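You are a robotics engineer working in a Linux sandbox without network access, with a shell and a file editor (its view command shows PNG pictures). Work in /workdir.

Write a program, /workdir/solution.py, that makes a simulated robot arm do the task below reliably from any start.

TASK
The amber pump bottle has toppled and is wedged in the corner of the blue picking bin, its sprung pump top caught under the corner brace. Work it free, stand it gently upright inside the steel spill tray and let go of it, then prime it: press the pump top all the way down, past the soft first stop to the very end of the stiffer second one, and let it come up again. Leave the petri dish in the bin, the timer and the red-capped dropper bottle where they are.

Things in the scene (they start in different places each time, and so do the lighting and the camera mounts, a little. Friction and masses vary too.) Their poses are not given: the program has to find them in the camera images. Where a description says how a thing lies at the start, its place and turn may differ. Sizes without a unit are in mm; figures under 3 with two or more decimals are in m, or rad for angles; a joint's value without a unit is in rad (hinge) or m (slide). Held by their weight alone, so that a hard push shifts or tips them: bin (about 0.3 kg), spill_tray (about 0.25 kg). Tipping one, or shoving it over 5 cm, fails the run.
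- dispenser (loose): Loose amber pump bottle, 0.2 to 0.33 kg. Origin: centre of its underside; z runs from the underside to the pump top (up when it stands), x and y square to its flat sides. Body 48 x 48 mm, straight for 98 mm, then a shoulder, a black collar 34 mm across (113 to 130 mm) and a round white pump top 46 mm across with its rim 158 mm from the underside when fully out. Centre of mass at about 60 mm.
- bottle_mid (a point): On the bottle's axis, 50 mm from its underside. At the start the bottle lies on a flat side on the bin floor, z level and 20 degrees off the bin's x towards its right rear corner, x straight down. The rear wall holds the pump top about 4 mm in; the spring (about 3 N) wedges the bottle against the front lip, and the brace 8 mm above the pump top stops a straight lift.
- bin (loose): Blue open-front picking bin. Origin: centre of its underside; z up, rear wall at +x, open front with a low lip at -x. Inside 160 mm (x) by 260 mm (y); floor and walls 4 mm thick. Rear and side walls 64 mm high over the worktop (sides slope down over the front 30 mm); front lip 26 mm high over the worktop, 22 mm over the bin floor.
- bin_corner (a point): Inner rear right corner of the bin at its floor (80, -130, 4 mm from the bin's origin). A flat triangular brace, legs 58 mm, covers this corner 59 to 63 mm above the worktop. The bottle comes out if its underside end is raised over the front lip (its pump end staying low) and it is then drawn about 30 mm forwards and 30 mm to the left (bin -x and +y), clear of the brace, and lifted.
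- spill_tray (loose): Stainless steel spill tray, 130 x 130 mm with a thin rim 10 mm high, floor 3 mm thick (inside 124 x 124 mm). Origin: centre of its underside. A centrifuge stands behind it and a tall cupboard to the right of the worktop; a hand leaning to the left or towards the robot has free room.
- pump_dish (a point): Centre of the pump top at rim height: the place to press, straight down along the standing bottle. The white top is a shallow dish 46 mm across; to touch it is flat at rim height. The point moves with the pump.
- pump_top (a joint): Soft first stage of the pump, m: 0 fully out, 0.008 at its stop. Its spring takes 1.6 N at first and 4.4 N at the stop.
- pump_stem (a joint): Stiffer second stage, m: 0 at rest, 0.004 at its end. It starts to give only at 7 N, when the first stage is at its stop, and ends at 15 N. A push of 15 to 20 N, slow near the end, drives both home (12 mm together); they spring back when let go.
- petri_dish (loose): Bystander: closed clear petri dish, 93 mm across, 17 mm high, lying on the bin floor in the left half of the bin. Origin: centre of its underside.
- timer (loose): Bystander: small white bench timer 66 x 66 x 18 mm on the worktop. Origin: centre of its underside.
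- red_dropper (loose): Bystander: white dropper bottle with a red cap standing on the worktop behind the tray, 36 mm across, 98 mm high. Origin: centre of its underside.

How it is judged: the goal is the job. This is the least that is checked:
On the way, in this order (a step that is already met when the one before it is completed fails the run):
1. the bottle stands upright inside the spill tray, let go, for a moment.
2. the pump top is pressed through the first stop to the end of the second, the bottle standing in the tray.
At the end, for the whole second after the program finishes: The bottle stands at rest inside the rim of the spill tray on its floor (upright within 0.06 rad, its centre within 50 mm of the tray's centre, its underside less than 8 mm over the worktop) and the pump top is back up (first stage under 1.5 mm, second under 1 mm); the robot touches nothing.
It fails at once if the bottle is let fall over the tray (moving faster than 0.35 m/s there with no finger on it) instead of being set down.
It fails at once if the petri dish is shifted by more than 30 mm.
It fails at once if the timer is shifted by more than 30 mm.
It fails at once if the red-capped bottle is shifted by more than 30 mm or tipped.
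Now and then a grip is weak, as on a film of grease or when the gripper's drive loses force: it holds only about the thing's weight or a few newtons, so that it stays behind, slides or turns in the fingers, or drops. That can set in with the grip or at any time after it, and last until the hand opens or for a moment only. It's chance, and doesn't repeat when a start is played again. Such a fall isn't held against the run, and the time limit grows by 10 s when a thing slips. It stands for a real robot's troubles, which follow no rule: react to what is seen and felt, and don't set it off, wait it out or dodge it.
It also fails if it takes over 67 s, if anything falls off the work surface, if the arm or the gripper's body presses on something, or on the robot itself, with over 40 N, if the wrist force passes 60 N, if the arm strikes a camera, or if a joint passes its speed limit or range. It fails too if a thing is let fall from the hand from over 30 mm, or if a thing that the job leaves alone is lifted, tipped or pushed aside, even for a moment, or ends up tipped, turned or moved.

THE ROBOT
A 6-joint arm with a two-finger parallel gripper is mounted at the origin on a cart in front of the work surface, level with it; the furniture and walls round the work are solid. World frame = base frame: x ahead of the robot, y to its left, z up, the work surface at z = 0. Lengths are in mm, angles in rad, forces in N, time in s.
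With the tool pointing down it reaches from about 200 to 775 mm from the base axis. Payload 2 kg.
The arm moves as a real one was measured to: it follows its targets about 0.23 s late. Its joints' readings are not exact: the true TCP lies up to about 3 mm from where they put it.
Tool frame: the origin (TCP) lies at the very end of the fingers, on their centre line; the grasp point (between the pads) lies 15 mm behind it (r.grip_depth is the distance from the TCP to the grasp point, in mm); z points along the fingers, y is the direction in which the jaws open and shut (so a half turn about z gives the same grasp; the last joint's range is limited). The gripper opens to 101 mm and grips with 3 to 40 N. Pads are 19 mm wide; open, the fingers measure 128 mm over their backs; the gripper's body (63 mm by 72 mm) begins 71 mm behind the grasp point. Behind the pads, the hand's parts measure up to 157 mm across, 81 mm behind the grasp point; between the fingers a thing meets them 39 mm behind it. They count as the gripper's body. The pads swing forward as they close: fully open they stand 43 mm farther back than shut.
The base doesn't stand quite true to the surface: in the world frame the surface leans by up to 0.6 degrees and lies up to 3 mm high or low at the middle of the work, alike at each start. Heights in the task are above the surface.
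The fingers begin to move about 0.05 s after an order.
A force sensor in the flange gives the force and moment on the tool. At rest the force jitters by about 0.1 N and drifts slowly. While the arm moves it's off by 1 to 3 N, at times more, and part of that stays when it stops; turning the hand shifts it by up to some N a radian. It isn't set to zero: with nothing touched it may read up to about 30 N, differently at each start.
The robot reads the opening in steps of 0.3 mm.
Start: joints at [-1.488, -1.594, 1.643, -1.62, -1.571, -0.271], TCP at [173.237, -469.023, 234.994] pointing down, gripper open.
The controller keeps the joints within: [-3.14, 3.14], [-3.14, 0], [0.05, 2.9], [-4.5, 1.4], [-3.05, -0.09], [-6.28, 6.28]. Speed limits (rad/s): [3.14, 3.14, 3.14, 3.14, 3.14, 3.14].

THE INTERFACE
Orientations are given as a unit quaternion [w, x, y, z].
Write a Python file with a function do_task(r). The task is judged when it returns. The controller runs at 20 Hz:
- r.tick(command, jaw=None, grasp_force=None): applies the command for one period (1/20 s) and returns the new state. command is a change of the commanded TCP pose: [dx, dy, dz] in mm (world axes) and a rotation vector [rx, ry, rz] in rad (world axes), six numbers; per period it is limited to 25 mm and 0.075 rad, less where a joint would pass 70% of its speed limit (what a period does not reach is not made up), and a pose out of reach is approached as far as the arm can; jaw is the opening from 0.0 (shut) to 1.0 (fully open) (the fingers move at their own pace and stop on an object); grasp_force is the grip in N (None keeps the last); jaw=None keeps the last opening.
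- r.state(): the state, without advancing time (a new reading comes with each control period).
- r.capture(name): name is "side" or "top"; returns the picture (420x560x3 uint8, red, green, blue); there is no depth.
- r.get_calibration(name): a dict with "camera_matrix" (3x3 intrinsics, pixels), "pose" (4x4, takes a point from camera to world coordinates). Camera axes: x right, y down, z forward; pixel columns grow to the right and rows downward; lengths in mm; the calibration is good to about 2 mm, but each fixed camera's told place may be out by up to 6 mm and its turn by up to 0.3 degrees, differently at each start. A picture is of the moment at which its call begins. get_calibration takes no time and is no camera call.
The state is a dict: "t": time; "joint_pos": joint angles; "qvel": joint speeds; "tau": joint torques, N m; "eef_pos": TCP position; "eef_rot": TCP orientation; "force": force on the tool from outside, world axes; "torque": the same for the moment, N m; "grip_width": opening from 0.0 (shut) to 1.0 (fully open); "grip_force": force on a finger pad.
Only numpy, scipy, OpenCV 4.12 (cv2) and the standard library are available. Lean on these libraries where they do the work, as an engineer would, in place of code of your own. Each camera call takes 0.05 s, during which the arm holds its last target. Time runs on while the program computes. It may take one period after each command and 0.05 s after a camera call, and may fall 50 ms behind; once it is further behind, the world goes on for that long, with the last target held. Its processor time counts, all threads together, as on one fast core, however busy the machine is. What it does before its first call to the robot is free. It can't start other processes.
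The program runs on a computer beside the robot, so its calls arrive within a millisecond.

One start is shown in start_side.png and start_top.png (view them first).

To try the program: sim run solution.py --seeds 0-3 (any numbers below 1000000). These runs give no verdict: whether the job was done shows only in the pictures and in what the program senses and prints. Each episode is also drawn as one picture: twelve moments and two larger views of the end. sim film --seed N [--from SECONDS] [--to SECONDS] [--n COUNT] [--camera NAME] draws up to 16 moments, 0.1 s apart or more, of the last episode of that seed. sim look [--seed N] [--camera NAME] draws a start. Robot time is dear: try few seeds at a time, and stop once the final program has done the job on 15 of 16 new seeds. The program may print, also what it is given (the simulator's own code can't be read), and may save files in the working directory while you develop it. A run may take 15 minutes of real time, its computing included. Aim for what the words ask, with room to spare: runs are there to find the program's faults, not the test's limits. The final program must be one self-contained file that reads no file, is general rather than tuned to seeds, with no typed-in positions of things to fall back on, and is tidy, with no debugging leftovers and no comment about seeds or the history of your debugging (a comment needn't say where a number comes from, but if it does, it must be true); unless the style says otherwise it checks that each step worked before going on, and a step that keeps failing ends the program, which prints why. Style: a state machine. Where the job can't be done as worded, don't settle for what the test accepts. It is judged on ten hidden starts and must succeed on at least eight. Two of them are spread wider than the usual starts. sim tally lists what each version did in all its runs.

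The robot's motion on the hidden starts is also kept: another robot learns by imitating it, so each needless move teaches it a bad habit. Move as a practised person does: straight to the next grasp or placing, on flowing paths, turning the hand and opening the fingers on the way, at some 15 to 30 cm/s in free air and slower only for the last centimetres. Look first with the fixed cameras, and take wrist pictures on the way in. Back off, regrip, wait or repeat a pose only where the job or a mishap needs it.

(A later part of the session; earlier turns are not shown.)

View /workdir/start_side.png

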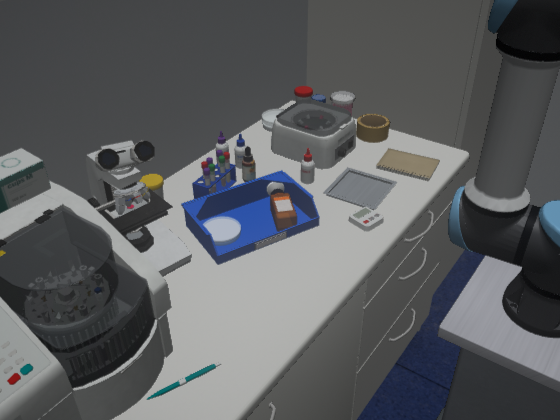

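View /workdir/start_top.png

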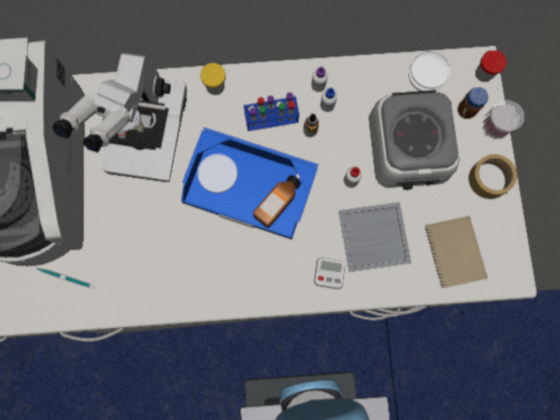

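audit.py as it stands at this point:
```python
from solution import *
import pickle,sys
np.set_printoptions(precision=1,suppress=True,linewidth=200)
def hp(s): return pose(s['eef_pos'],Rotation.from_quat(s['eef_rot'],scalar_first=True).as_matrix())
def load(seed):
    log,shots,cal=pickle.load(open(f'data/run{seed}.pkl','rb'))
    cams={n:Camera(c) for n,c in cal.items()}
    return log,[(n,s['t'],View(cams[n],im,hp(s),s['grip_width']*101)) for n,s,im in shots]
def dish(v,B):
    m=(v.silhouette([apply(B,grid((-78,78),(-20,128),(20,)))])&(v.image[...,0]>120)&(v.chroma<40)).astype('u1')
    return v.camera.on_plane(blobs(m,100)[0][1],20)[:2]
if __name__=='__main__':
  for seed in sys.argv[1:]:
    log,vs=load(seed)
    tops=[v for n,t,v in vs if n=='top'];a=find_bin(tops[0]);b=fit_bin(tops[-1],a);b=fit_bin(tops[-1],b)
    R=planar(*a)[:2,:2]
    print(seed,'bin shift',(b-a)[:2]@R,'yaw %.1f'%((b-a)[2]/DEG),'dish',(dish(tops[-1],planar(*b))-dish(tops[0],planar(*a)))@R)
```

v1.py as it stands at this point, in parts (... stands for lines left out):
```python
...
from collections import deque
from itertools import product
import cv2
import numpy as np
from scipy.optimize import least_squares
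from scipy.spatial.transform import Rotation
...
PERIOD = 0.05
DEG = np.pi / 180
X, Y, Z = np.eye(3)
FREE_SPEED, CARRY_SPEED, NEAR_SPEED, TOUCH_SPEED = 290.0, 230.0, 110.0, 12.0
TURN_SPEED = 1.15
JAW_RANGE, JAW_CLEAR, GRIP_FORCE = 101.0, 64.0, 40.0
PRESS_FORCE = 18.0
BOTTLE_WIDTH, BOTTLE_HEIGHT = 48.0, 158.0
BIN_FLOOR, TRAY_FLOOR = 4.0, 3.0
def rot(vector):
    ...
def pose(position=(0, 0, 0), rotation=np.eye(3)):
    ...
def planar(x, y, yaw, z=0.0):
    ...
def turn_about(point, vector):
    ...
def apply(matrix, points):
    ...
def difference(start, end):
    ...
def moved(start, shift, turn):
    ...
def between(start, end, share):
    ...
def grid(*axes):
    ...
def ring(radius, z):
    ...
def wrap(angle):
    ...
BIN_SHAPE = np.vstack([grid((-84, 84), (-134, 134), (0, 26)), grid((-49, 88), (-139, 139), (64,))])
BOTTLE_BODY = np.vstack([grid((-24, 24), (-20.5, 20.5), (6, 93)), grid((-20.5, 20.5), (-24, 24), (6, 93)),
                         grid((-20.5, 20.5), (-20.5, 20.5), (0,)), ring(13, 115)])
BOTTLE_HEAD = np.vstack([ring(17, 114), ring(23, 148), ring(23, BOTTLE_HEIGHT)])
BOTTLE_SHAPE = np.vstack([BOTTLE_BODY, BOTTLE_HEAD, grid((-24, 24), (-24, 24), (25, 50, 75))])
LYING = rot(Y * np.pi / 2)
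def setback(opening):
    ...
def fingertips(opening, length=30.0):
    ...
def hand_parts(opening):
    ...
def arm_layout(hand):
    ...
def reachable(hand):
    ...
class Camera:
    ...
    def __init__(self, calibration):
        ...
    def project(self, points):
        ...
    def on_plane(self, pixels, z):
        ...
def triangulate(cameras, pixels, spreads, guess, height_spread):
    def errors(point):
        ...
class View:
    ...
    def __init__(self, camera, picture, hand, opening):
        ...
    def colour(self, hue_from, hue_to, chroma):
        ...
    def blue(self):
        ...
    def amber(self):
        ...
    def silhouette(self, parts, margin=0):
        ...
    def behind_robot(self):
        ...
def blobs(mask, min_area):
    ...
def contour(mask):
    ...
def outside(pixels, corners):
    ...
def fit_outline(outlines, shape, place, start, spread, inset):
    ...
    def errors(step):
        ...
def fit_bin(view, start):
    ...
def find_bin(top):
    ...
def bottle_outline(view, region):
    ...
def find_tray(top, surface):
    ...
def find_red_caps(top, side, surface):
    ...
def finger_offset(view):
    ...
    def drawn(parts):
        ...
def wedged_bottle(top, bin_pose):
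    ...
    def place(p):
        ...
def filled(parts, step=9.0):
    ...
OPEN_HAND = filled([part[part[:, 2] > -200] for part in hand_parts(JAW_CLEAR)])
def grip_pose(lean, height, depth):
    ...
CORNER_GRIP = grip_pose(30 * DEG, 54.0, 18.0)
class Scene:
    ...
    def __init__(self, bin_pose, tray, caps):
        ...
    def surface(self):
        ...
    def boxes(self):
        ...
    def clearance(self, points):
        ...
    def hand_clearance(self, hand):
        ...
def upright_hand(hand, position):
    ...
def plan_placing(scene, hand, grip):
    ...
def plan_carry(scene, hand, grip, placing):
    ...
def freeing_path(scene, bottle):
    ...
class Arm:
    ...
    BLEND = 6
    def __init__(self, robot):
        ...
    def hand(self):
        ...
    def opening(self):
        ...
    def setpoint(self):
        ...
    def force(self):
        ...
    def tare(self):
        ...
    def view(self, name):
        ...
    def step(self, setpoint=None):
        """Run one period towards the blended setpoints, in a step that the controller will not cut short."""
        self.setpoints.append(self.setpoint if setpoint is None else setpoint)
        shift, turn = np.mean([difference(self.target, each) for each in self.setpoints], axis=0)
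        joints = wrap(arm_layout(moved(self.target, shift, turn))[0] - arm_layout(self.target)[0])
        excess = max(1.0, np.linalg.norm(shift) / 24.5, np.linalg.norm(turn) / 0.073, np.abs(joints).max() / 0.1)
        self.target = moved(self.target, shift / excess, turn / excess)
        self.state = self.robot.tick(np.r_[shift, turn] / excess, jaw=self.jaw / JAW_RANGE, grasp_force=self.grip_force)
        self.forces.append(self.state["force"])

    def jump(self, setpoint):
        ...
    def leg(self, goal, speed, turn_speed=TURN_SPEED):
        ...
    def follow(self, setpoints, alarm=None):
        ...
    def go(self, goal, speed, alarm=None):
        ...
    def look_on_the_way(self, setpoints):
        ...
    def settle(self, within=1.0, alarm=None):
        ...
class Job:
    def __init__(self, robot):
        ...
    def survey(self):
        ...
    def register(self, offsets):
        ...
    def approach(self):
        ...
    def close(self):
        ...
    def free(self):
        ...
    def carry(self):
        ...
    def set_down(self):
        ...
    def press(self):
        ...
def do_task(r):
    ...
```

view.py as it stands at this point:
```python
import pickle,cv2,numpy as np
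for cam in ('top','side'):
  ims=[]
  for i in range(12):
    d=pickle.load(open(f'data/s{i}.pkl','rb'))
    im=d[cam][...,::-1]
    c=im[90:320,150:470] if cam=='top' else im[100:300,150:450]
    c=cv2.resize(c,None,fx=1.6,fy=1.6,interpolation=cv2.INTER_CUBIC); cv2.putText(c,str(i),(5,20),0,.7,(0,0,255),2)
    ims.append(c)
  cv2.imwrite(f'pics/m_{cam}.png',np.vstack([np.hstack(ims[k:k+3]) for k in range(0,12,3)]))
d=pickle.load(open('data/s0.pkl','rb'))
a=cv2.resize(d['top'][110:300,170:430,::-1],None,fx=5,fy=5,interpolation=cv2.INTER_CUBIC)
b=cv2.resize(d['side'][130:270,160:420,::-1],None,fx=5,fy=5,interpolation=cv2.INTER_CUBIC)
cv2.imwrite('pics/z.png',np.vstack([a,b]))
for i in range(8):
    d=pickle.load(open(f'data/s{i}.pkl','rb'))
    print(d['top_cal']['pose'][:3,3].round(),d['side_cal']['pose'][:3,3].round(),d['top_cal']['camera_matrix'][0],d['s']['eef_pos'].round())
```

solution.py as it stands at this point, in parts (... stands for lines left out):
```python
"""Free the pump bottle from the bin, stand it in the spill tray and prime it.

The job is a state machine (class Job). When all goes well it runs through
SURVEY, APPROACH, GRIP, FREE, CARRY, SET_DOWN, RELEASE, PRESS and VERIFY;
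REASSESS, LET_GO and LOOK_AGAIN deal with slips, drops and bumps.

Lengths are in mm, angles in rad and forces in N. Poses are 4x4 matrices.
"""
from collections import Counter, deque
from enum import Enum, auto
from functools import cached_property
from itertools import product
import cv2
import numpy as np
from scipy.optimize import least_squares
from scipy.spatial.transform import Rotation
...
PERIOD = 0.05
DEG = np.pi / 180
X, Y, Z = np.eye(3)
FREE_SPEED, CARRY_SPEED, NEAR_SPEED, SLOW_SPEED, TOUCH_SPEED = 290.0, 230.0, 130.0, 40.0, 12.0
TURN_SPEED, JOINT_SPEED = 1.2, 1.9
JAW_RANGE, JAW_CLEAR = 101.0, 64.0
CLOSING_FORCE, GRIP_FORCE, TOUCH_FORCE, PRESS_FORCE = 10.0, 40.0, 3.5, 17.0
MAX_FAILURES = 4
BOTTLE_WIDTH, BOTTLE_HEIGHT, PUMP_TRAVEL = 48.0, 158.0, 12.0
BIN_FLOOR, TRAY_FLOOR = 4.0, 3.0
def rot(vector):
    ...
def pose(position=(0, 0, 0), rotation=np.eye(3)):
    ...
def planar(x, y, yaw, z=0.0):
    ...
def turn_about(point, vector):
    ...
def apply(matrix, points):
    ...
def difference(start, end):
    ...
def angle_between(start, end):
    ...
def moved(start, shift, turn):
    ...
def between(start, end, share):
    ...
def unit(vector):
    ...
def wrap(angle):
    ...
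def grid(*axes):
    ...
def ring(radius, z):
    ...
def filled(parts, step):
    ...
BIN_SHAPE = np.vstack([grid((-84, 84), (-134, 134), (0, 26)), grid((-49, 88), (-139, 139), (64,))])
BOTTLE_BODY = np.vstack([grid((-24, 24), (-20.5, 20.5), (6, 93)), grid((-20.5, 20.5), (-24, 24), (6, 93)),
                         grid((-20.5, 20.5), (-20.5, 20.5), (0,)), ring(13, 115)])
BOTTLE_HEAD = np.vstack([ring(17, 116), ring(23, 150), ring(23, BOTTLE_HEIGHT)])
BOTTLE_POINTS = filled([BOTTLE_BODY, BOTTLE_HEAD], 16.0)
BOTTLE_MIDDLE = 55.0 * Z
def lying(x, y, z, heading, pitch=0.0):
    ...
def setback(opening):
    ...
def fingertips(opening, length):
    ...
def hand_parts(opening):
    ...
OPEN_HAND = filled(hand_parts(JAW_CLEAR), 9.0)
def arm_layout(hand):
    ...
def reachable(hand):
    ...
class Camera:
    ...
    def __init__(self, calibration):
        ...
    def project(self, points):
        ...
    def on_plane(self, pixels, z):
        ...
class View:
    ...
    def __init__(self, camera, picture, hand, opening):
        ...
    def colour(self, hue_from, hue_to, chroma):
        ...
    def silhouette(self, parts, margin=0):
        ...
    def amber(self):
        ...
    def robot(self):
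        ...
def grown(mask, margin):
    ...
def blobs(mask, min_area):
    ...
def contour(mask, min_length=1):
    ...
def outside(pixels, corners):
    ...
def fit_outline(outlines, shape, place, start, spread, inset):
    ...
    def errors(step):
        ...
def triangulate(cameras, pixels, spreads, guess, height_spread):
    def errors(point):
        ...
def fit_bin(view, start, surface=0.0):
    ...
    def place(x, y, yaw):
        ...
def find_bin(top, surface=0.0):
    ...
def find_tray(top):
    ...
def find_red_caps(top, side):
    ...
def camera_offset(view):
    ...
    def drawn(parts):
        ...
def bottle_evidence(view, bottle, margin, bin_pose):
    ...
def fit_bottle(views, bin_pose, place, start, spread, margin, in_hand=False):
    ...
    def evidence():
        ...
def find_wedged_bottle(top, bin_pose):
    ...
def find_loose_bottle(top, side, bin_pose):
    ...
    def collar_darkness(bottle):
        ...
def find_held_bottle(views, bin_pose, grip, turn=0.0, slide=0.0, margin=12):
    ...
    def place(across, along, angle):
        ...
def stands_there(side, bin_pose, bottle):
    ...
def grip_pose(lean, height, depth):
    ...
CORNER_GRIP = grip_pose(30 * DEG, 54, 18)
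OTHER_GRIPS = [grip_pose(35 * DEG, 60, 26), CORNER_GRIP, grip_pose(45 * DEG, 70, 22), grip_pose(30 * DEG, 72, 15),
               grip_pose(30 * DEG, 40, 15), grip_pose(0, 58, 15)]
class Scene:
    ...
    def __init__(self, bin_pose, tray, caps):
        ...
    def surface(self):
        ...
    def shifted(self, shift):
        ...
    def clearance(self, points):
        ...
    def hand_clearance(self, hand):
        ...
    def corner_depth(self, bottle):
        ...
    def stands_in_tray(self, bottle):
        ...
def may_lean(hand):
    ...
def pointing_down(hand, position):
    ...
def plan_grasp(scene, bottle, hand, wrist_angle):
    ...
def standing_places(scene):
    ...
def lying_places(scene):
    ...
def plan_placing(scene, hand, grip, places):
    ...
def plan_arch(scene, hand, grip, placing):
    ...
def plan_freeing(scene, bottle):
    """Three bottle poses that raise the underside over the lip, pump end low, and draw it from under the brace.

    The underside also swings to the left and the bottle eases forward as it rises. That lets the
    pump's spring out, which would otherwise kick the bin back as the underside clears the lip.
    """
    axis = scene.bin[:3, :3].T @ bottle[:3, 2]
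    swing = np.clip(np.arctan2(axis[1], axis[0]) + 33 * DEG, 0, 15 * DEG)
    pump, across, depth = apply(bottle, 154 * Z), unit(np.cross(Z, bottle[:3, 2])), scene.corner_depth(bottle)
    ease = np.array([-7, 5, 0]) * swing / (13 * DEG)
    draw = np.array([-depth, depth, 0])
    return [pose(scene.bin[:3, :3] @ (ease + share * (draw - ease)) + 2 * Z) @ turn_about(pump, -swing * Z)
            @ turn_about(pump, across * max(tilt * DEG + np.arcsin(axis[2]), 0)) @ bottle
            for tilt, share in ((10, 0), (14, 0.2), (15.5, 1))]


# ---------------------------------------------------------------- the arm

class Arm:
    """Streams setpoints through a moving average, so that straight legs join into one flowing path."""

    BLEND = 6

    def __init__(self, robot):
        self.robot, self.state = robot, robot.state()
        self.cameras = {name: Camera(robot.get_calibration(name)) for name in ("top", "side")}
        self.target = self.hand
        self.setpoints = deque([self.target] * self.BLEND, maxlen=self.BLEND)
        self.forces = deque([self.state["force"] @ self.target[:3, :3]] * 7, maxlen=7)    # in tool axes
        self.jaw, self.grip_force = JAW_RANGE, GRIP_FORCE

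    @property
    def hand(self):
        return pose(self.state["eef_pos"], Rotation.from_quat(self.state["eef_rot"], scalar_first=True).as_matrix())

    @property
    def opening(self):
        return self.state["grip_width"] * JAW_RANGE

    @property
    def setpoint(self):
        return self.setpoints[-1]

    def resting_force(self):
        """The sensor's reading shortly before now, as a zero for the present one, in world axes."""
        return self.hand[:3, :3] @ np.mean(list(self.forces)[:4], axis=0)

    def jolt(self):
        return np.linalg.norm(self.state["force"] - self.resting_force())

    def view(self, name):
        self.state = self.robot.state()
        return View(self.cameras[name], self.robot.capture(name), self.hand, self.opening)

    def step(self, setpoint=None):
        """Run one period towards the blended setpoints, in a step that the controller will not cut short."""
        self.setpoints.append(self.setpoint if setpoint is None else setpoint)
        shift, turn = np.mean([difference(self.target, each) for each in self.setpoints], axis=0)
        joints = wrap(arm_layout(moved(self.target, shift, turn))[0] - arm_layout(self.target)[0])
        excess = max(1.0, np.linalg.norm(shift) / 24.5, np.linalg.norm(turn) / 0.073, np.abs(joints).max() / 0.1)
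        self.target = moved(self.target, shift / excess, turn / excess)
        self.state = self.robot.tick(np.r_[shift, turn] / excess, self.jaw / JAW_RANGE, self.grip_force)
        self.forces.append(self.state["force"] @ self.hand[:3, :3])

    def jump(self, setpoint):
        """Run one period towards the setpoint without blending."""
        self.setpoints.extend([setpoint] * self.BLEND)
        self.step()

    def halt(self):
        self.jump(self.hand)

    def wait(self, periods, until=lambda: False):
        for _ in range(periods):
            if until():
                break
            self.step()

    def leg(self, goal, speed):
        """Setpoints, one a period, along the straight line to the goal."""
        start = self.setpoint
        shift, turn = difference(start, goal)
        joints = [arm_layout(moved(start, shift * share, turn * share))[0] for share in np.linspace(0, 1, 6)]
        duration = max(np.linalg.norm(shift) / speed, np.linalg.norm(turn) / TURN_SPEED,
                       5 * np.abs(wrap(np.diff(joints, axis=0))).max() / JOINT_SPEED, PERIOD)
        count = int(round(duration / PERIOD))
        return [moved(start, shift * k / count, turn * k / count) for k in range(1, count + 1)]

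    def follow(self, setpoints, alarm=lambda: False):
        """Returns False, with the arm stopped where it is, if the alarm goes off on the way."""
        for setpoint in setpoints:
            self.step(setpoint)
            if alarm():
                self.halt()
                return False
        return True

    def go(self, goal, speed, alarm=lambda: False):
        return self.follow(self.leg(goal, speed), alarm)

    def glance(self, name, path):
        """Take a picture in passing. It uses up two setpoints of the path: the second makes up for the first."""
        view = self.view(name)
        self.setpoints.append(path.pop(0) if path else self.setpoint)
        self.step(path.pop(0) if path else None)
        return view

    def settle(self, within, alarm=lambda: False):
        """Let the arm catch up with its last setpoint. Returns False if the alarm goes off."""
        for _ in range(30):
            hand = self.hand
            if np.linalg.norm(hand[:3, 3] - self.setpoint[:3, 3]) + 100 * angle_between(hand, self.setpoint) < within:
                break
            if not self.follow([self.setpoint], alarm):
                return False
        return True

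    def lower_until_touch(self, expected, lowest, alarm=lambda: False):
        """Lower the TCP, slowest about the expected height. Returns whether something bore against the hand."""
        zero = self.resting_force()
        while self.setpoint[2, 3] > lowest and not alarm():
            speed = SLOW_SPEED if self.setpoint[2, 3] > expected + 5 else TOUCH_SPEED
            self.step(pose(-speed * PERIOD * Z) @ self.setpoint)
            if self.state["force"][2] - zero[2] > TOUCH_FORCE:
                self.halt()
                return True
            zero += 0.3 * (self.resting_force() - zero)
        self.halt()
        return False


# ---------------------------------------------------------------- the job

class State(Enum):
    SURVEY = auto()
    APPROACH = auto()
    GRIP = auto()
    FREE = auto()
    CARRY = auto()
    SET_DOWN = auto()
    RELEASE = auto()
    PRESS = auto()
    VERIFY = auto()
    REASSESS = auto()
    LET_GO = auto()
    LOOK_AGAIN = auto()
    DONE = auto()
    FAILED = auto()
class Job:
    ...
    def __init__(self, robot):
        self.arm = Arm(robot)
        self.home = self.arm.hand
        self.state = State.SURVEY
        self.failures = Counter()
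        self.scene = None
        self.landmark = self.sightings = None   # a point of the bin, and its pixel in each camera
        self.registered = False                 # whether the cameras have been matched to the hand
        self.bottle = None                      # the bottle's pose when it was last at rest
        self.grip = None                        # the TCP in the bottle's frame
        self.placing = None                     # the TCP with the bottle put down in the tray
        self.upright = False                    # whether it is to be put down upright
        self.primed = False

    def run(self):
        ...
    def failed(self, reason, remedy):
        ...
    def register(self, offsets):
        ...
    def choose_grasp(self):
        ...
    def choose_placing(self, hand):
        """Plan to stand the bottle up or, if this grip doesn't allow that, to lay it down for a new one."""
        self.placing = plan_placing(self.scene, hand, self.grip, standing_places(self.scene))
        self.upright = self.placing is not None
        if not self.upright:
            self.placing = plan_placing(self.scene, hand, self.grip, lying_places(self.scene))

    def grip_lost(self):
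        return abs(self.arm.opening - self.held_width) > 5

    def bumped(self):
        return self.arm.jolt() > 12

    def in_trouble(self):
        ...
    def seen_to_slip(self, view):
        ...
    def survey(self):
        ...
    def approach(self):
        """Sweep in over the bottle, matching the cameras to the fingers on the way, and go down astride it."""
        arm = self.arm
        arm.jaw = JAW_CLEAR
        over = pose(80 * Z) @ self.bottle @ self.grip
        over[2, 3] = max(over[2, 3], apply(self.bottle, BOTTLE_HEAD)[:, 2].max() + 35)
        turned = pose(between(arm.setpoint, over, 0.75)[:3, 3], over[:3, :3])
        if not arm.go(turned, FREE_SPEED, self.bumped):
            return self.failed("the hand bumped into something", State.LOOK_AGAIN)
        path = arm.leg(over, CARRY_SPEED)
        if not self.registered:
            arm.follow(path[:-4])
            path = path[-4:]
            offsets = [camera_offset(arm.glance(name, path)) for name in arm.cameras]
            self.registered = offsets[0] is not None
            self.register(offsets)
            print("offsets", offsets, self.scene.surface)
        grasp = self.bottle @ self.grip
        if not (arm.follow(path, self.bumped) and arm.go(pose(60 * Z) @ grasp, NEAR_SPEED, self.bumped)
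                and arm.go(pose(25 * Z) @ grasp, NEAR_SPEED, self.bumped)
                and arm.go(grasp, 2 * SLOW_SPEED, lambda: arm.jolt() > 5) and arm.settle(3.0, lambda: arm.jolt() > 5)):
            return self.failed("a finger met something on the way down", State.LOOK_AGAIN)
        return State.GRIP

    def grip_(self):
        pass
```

```bash
cd /workdir; python3 - <<'E'
s=open('solution.py').read()
s=s[:s.index('    def grip_(self):')]
s=s.replace('SURVEY, APPROACH, GRIP, FREE','SURVEY, APPROACH, GRASP, FREE').replace('    GRIP = auto()','    GRASP = auto()').replace('return State.GRIP','return State.GRASP')
s=s.replace('''        self.placing = None                     # the TCP''','''        self.held_width = BOTTLE_WIDTH
        self.freeing = []                       # TCP poses that work the bottle out of the corner
        self.placing = None                     # the TCP''')
s+='''    def grasp(self):
        """Close softly, since the pads swing forward as they close, and then grip hard."""
        arm = self.arm
        arm.jaw, arm.grip_force = 0.0, CLOSING_FORCE
        arm.step()
        cornered = self.scene.corner_depth(self.bottle) > 5
        self.freeing = [each @ self.grip for each in plan_freeing(self.scene, self.bottle)] if cornered else []
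        self.choose_placing(self.freeing[-1] if cornered else arm.setpoint)
        arm.wait(12, until=lambda: arm.state["grip_force"] > CLOSING_FORCE / 2 or arm.opening < 40)
        arm.grip_force = GRIP_FORCE
        arm.wait(6, until=lambda: arm.state["grip_force"] > GRIP_FORCE * 0.75 and arm.opening < BOTTLE_WIDTH + 2)
        self.held_width = arm.opening
        if abs(self.held_width - BOTTLE_WIDTH) > 5 or self.placing is None:
            return self.failed("the fingers have no usable hold on the bottle", State.LET_GO)
        if arm.state["grip_force"] < GRIP_FORCE / 2:
            self.open_hand()
            return self.failed("the grip is weak", State.GRASP)
        return State.FREE if cornered else State.CARRY

    def free(self):
        """Raise the underside over the lip, see that it has come up, and draw the bottle from under the brace."""
        arm = self.arm

        def alarm():
            return self.grip_lost() or arm.state["grip_force"] < GRIP_FORCE / 4 or arm.jolt() > 20

        raised, clear, drawn = self.freeing
        if arm.go(raised, SLOW_SPEED, alarm) and arm.go(clear, 1.3 * SLOW_SPEED, alarm):
            path = arm.leg(drawn, 2 * SLOW_SPEED)
            if not self.seen_to_slip(arm.glance("side", path)) and arm.follow(path, alarm):
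                return State.CARRY
        return self.failed("the bottle did not come with the fingers", State.LET_GO)

    def carry(self):
        """Lift the bottle and take it over the tray, turning it on the way."""
        arm = self.arm
        first, second = plan_arch(self.scene, arm.setpoint, self.grip, self.placing)
        path = arm.leg(first, 0.8 * CARRY_SPEED)
        if self.freeing:
            # A bottle that has slipped could still be under the brace and would lift the bin.
            self.freeing, rest = [], path[3:]
            if not arm.follow(path[:3], self.in_trouble) or self.seen_to_slip(arm.glance("side", rest)):
                return self.failed("the bottle slipped on leaving the corner", State.LET_GO)
            path = rest
        if arm.follow(path, self.in_trouble) and arm.go(second, CARRY_SPEED, self.in_trouble):
            return State.SET_DOWN
        return self.failed("the bottle slipped or met something", State.REASSESS)

    def set_down(self):
        """See that the bottle still sits right in the fingers, and lower it until the tray bears it."""
        arm = self.arm
        if not (arm.go(pose(30 * Z) @ self.placing, NEAR_SPEED, self.in_trouble)
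                and arm.go(pose(26 * Z) @ self.placing, SLOW_SPEED, self.in_trouble)):
            return self.failed("the bottle slipped or met something", State.REASSESS)
        path = arm.leg(pose(18 * Z) @ self.placing, SLOW_SPEED)
        grip, overlap = find_held_bottle([arm.glance(name, path) for name in arm.cameras], self.scene.bin, self.grip)
        slide, turn = np.linalg.norm(grip[:3, 3] - self.grip[:3, 3]), angle_between(grip, self.grip)
        print("held?", overlap, grip[:3, 3] - self.grip[:3, 3], turn / DEG)
        if overlap < 0.5 or slide > 8 or turn > 6 * DEG:
            return self.failed("the bottle has moved in the fingers", State.REASSESS)
        height = self.placing[2, 3]
        touched = arm.lower_until_touch(height, height - 12, self.grip_lost)
        print("down", arm.state["t"], arm.hand[2, 3] - height)
        if self.grip_lost() or arm.hand[2, 3] > height + 9:
            arm.go(pose(10 * Z) @ arm.setpoint, SLOW_SPEED)
            return self.failed("the bottle slipped on the way down", State.REASSESS)
        if not touched:
            return self.failed("the tray was not felt", State.LET_GO)
        self.bottle = arm.hand @ np.linalg.inv(self.grip)
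        return State.RELEASE

    def release(self):
        """Let go, slide the open fingers up past the pump and see that the bottle stands."""
        arm = self.arm
        self.open_hand()
        if not self.upright:
            return State.LOOK_AGAIN
        top, away = apply(self.bottle, BOTTLE_HEIGHT * Z), unit(arm.setpoint[:3, 2] * (-1, -1, 0))
        over = pointing_down(arm.setpoint, top + 25 * Z)
        beside = pose(top + 30 * away + 25 * Z, between(arm.setpoint, over, 0.75)[:3, :3])
        if not arm.go(beside, CARRY_SPEED, self.bumped):
            return self.failed("the hand bumped into something", State.LOOK_AGAIN)
        path = arm.leg(over, NEAR_SPEED)
        arm.follow(path[:-2])
        if not stands_there(arm.glance("side", path[-2:]), self.scene.bin, self.bottle):
            return self.failed("the bottle does not stand where it was put", State.LOOK_AGAIN)
        return State.PRESS

    def press(self):
        """Push the pump top down with the shut fingertips, through both stages to the end, and let it up."""
        arm = self.arm
        top = apply(self.bottle, BOTTLE_HEIGHT * Z)
        over = pointing_down(arm.setpoint, top + 25 * Z)
        arm.wait(10, until=lambda: arm.hand[2, 3] + setback(arm.opening) > top[2] + 5)
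        arm.jaw = 0.0
        if not (arm.go(over, CARRY_SPEED, self.bumped) and arm.go(pose(-19 * Z) @ over, 1.5 * SLOW_SPEED, self.bumped)):
            return self.failed("the hand bumped into something", State.LOOK_AGAIN)
        arm.wait(20, until=lambda: arm.opening < 3 and arm.hand[2, 3] < top[2] + 12)
        zero, pushes, heights = arm.resting_force()[2], [0.0], [arm.hand[2, 3]]
        while len(pushes) < 80 and sum(push > PRESS_FORCE for push in pushes) < 4:
            if heights[-1] < top[2] - PUMP_TRAVEL - 10:
                break
            # The target leads the hand by less and less, so that the push levels off just above PRESS_FORCE.
            lead = np.clip(0.4 * (PRESS_FORCE + 2.5 - pushes[-1]), -1.0, 5.5)
            arm.jump(pose((*top[:2], heights[-1] - lead), over[:3, :3]))
            pushes.append(arm.state["force"][2] - zero)
            heights.append(arm.hand[2, 3])
        # The push passes 6 N between the two stages, about the second one's 4 mm short of the end.
        second_stage = heights[np.argmax(np.array(pushes) > 6)] - heights[-1]
        self.primed = (pushes[-1] > PRESS_FORCE - 1 and 2.5 < second_stage < 7
                       and abs(top[2] - PUMP_TRAVEL - heights[-1]) < 8)
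        print("press", arm.state["t"], max(pushes), pushes[-1], second_stage, top[2] - heights[-1], len(pushes))
        arm.go(pose(10 * Z) @ over, 2.5 * SLOW_SPEED)
        return State.VERIFY if self.primed else self.failed("the pump's end stop was not felt", State.LOOK_AGAIN)

    def verify(self):
        self.arm.settle(8.0)
        if stands_there(self.arm.view("side"), self.scene.bin, self.bottle):
            print("The bottle stands in the tray, primed.")
            return State.DONE
        return self.failed("the bottle does not stand where it was put", State.LOOK_AGAIN)

    def reassess(self):
        """Stop and see how the bottle sits in the fingers now, if it is still there."""
        arm = self.arm
        arm.halt()
        arm.wait(12, until=lambda: arm.opening < 3)
        if arm.opening < 3:
            return State.LOOK_AGAIN
        self.held_width = arm.opening
        views = [arm.view(name) for name in arm.cameras]
        slides = (0, 25) if self.held_width > BOTTLE_WIDTH - 5 else (50, 75)
        grip, overlap = max((find_held_bottle(views, self.scene.bin, self.grip, turn * DEG, slide, 25)
                             for turn, slide in product((0, -30, 30, -60, 60), slides)), key=lambda fit: fit[1])
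        print("reassess", overlap, grip[:3, 3] - self.grip[:3, 3], angle_between(grip, self.grip) / DEG)
        if overlap < 0.55:
            return self.failed("the bottle is not seen in the fingers", State.LET_GO)
        self.grip = grip
        self.choose_placing(arm.setpoint)
        if self.placing is None:
            return self.failed("the bottle cannot be put in the tray with this grip", State.LET_GO)
        return State.CARRY

    def let_go(self):
        """Put down whatever the fingers hold, right where they are."""
        arm = self.arm
        arm.halt()
        arm.wait(6)
        if arm.opening > 3 and arm.hand[2, 3] > self.scene.surface + 30:
            arm.lower_until_touch(self.scene.surface + 20, self.scene.surface + 26, lambda: arm.opening < 3)
        if arm.opening > 3:
            self.open_hand()
        return State.LOOK_AGAIN

    def look_again(self):
        """Take the hand out of the cameras' way and find the bin and the bottle afresh."""
        arm = self.arm
        aside = between(self.home, pose(self.scene.tray[:3, 3]), 0.3)[:2, 3]
        arm.go(pose(max(self.scene.surface + 190 - arm.setpoint[2, 3], 0) * Z) @ arm.setpoint, CARRY_SPEED)
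        arm.jaw = JAW_CLEAR
        arm.go(pointing_down(arm.setpoint, (*aside, self.home[2, 3])), FREE_SPEED)
        arm.settle(30.0)
        top, side = arm.view("top"), arm.view("side")
        before = self.scene.bin
        now = fit_bin(top, (*before[:2, 3], np.arctan2(before[1, 0], before[0, 0])), self.scene.surface)
        if now is not None:
            self.scene.bin = planar(*now, self.scene.surface)
        bottle = find_loose_bottle(top, side, self.scene.bin)
        if bottle is None:
            return self.failed("the bottle is not seen", State.LOOK_AGAIN)
        self.bottle = bottle
        print("look", arm.state["t"], bottle[:3, 3].round(), bottle[:3, 2].round(2), self.scene.corner_depth(bottle))
        if self.scene.stands_in_tray(bottle):
            self.bottle[2, 3] = self.scene.surface + TRAY_FLOOR
            return State.VERIFY if self.primed else State.PRESS
        return self.choose_grasp()


def do_task(r):
    Job(r).run()
'''
s=s.replace('''    def grip_lost(self):''','''    def open_hand(self):
        arm = self.arm
        arm.jaw = JAW_CLEAR + 2
        arm.wait(12, until=lambda: arm.opening > BOTTLE_WIDTH + 8)

    def grip_lost(self):''')
s=s.replace("self.robot.tick(np.r_[shift, turn] / excess, self.jaw / JAW_RANGE, self.grip_force)","self.robot.tick(np.r_[shift, turn] / excess, jaw=self.jaw / JAW_RANGE, grasp_force=self.grip_force)")
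open('solution.py','w').write(s)
E
cat > t6.py <<'E'
from audit import *
import time
class Fake:
    def __init__(s,d): s.d=d
    def state(s): return s.d['s']
    def capture(s,n): return s.d[n]
    def get_calibration(s,n): return s.d[n+'_cal']
for i in range(24):
    d=pickle.load(open(f'data/s{i}.pkl','rb'));j=Job(Fake(d));t0=time.time();st=j.survey();t1=time.time()
    fr=[e@j.grip for e in plan_freeing(j.scene,j.bottle)];j.choose_placing(fr[-1]);t2=time.time();a,b=plan_arch(j.scene,fr[-1],j.grip,j.placing);t3=time.time()
    P=j.placing;L=np.linalg.inv(j.scene.bin)@j.bottle
    top,side=j.arm.view('top'),j.arm.view('side');lb=find_loose_bottle(top,side,j.scene.bin);t4=time.time()
    print(i,st.name,L[:3,3],'depth %.0f'%j.scene.corner_depth(j.bottle),j.upright,'az %.0f'%(np.arctan2(-P[1,2],-P[0,2])/DEG),'room %.0f'%j.scene.hand_clearance(P),(P@np.linalg.inv(j.grip))[:2,3]-j.scene.tray[:2,3],'arch %.0f %.0f'%(a[2,3],b[2,3]-P[2,3]),'t %.2f %.3f %.3f %.2f'%(t1-t0,t2-t1,t3-t2,t4-t3),'loose',apply(np.linalg.inv(j.bottle)@lb,[0*Z,100*Z]).ravel())
# held checks on the recorded carry
log,vs=load(8);d=pickle.load(open('data/s8.pkl','rb'));j=Job(Fake(d));j.survey()
off={'top':[ 1.8, -1.05],'side':[ 1.52, -1.64]};j.register([np.array(off[n]) for n in off])
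V=[(n,t,View(j.arm.cameras[n],im,hp(s),s['grip_width']*101)) for (n,t,_),(_,s,im) in zip(vs,pickle.load(open('data/run8.pkl','rb'))[1])]
for k,(n,t,v) in enumerate(V):
    if n=='side' and 5<t<11.3:
        t0=time.time();j.seen_to_slip(v);t1=time.time();g,o=find_held_bottle([V[k-1][2],v],j.scene.bin,j.grip);print('   ',round(t,1),round(o,2),g[:3,3]-j.grip[:3,3],'%.1f'%(angle_between(g,j.grip)/DEG),'%.3f %.3f'%(t1-t0,time.time()-t1))
E
python3 t6.py
```

```text
0 APPROACH [-72.7 -53.4  28. ] depth 31 True az 130 room 40 [0. 0.] arch 149 80 t 0.09 0.007 0.004 0.17 loose [ -2.9   0.9   0.9   1.3  -0.6 100.8]
1 APPROACH [-71.8 -54.   28. ] depth 31 True az 130 room 30 [0. 0.] arch 151 80 t 0.09 0.007 0.005 0.16 loose [ -0.2   0.8   0.3   0.6  -0.8 100.3]
2 APPROACH [-73. -54.  28.] depth 31 True az 130 room 37 [0. 0.] arch 149 80 t 0.09 0.007 0.005 0.17 loose [ -2.2   1.7   1.2   2.9  -0.9 101.1]
3 APPROACH [-72.9 -53.8  28. ] depth 31 True az 130 room 40 [0. 0.] arch 150 80 t 0.08 0.007 0.005 0.16 loose [ -4.4   1.1   0.6   0.3  -0.9 100.4]
4 APPROACH [-72.6 -53.   28. ] depth 30 True az 130 room 40 [0. 0.] arch 151 80 t 0.10 0.007 0.005 0.21 loose [-10.4   0.5   1.9   1.7  -1.1 101.2]
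5 APPROACH [-72.5 -53.9  28. ] depth 31 True az 150 room 40 [0. 0.] arch 150 80 t 0.09 0.006 0.004 0.18 loose [ -1.5   1.3   0.6   1.2  -1.1 100.6]
6 APPROACH [-71.7 -54.2  28. ] depth 31 True az 160 room 29 [0. 0.] arch 150 80 t 0.08 0.006 0.004 0.16 loose [ 0.9  1.  -0.1  0.4 -1.  99.9]
7 APPROACH [-73.1 -53.2  28. ] depth 30 True az 130 room 40 [0. 0.] arch 150 80 t 0.08 0.006 0.004 0.18 loose [ -4.8   0.9   0.8  -0.3  -0.9 100.6]
8 APPROACH [-72.3 -54.4  28. ] depth 31 True az 140 room 40 [0. 0.] arch 141 60 t 0.09 0.007 0.003 0.16 loose [-0.9  1.  -0.7  0.2 -1.1 99.3]
9 APPROACH [-72.6 -53.2  28. ] depth 30 True az 140 room 25 [0. 0.] arch 149 80 t 0.11 0.007 0.005 0.16 loose [  1.8  -0.1   0.6   4.   -0.  100.6]
10 APPROACH [-71.5 -54.1  28. ] depth 31 True az 140 room 22 [0. 0.] arch 150 80 t 0.10 0.007 0.004 0.18 loose [  0.6   0.4   0.7   2.4  -0.5 100.7]
11 APPROACH [-73.  -53.2  28. ] depth 30 True az 110 room 40 [0. 0.] arch 151 80 t 0.09 0.007 0.005 0.19 loose [ -8.7   0.6   1.7   1.9  -1.3 101.1]
12 APPROACH [-72.6 -53.5  28. ] depth 31 True az 140 room 40 [0. 0.] arch 151 80 t 0.09 0.007 0.004 0.17 loose [ -1.7   0.9   0.3   0.2  -1.  100.3]
13 APPROACH [-70.7 -55.   28. ] depth 32 True az 120 room 40 [0. 0.] arch 150 80 t 0.09 0.007 0.005 0.18 loose [ -0.3   0.5   0.2   0.9  -0.4 100.2]
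14 APPROACH [-72.7 -53.8  28. ] depth 31 True az 130 room 40 [0. 0.] arch 151 80 t 0.08 0.007 0.004 0.18 loose [ -1.1   1.3   0.8   1.4  -1.1 100.7]
15 APPROACH [-69.7 -54.8  28. ] depth 33 True az 130 room 23 [ -6.5 -11.3] arch 150 80 t 0.09 0.017 0.004 0.16 loose [ -0.7   0.6   0.2   1.7  -0.7 100.1]
16 APPROACH [-72.6 -53.8  28. ] depth 31 True az 110 room 39 [0. 0.] arch 150 80 t 0.08 0.006 0.004 0.15 loose [ -5.9   1.3   0.8   1.6  -1.  100.5]
17 APPROACH [-70.1 -54.9  28. ] depth 33 True az 140 room 40 [0. 0.] arch 141 60 t 0.09 0.007 0.003 0.17 loose [-1.   0.8 -1.5  0.1 -1.1 98.4]
18 APPROACH [-72.1 -53.5  28. ] depth 31 True az 120 room 40 [0. 0.] arch 150 80 t 0.10 0.007 0.005 0.18 loose [ -1.4   0.8   0.3   0.9  -0.8 100.2]
19 APPROACH [-72.8 -52.8  28. ] depth 30 True az 130 room 40 [0. 0.] arch 151 80 t 0.10 0.007 0.005 0.20 loose [ -2.2   0.8   0.3  -0.7  -1.  100.2]
20 APPROACH [-72.7 -54.1  28. ] depth 31 True az 140 room 40 [0. 0.] arch 150 80 t 0.10 0.007 0.005 0.17 loose [ -1.4   0.8   0.4   0.2  -0.7 100.4]
21 APPROACH [-71.6 -54.7  28. ] depth 32 True az 120 room 18 [0. 0.] arch 150 80 t 0.10 0.010 0.004 0.18 loose [ -0.6   1.2   0.9   2.4  -0.8 100.8]
22 APPROACH [-72.8 -54.   28. ] depth 31 True az 110 room 40 [0. 0.] arch 150 80 t 0.09 0.007 0.005 0.20 loose [-10.1   0.5   1.3   1.6  -0.7 100.6]
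23 APPROACH [-72.9 -53.7  28. ] depth 31 True az 130 room 40 [0. 0.] arch 139 60 t 0.12 0.008 0.004 0.21 loose [ -1.3   0.8   0.7   1.6  -0.5 100.7]
slip? 0.876905041031653 [1.3 0.7]
    5.2 0.89 [-3.  -0.  -0.7] 1.0 0.006 0.011
slip? 0.9140271493212669 [1.4 1. ]
    5.7 0.91 [-3.6 -0.  -0.1] 0.5 0.005 0.007
slip? 0.9461279461279462 [1.6 1.4]
    6.2 0.93 [-3.4 -0.   0.6] 0.3 0.005 0.006
slip? 0.9420289855072463 [1.9 1.5]
    6.7 0.93 [-3.2 -0.   1.3] 0.6 0.005 0.008
slip? 0.9534368070953437 [2.  1.6]
    7.2 0.93 [-3.5 -0.   1.1] 0.6 0.005 0.007
slip? 0.954070981210856 [1.9 1.4]
    7.7 0.94 [-2.4 -0.   2.6] 0.6 0.005 0.007
slip? 0.8938053097345132 [0.9 1.2]
    8.2 0.89 [-0.1 -0.   2.4] 2.5 0.004 0.007
slip? 0.9320276497695853 [1.4 1.1]
    8.7 0.93 [-0.7 -0.   2.7] 1.3 0.005 0.006
slip? 0.9210950080515298 [1.  1.2]
    9.2 0.9 [-1.3 -0.   2.1] 4.7 0.004 0.007
slip? 0.8967136150234741 [1.5 2.3]
    9.7 0.91 [-2.6 -0.   4.9] 7.1 0.004 0.007
slip? 0.8253521126760563 [1.1 2.1]
    10.2 0.8 [-0.  -0.   2.8] 6.9 0.007 0.008
slip? 0.8059701492537313 [1.2 2.3]
    10.7 0.79 [-0.8 -0.   4. ] 6.9 0.007 0.008
slip? 0.8238636363636364 [1.1 1.7]
    11.2 0.87 [-2.  -0.   4.1] 0.4 0.006 0.008
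```

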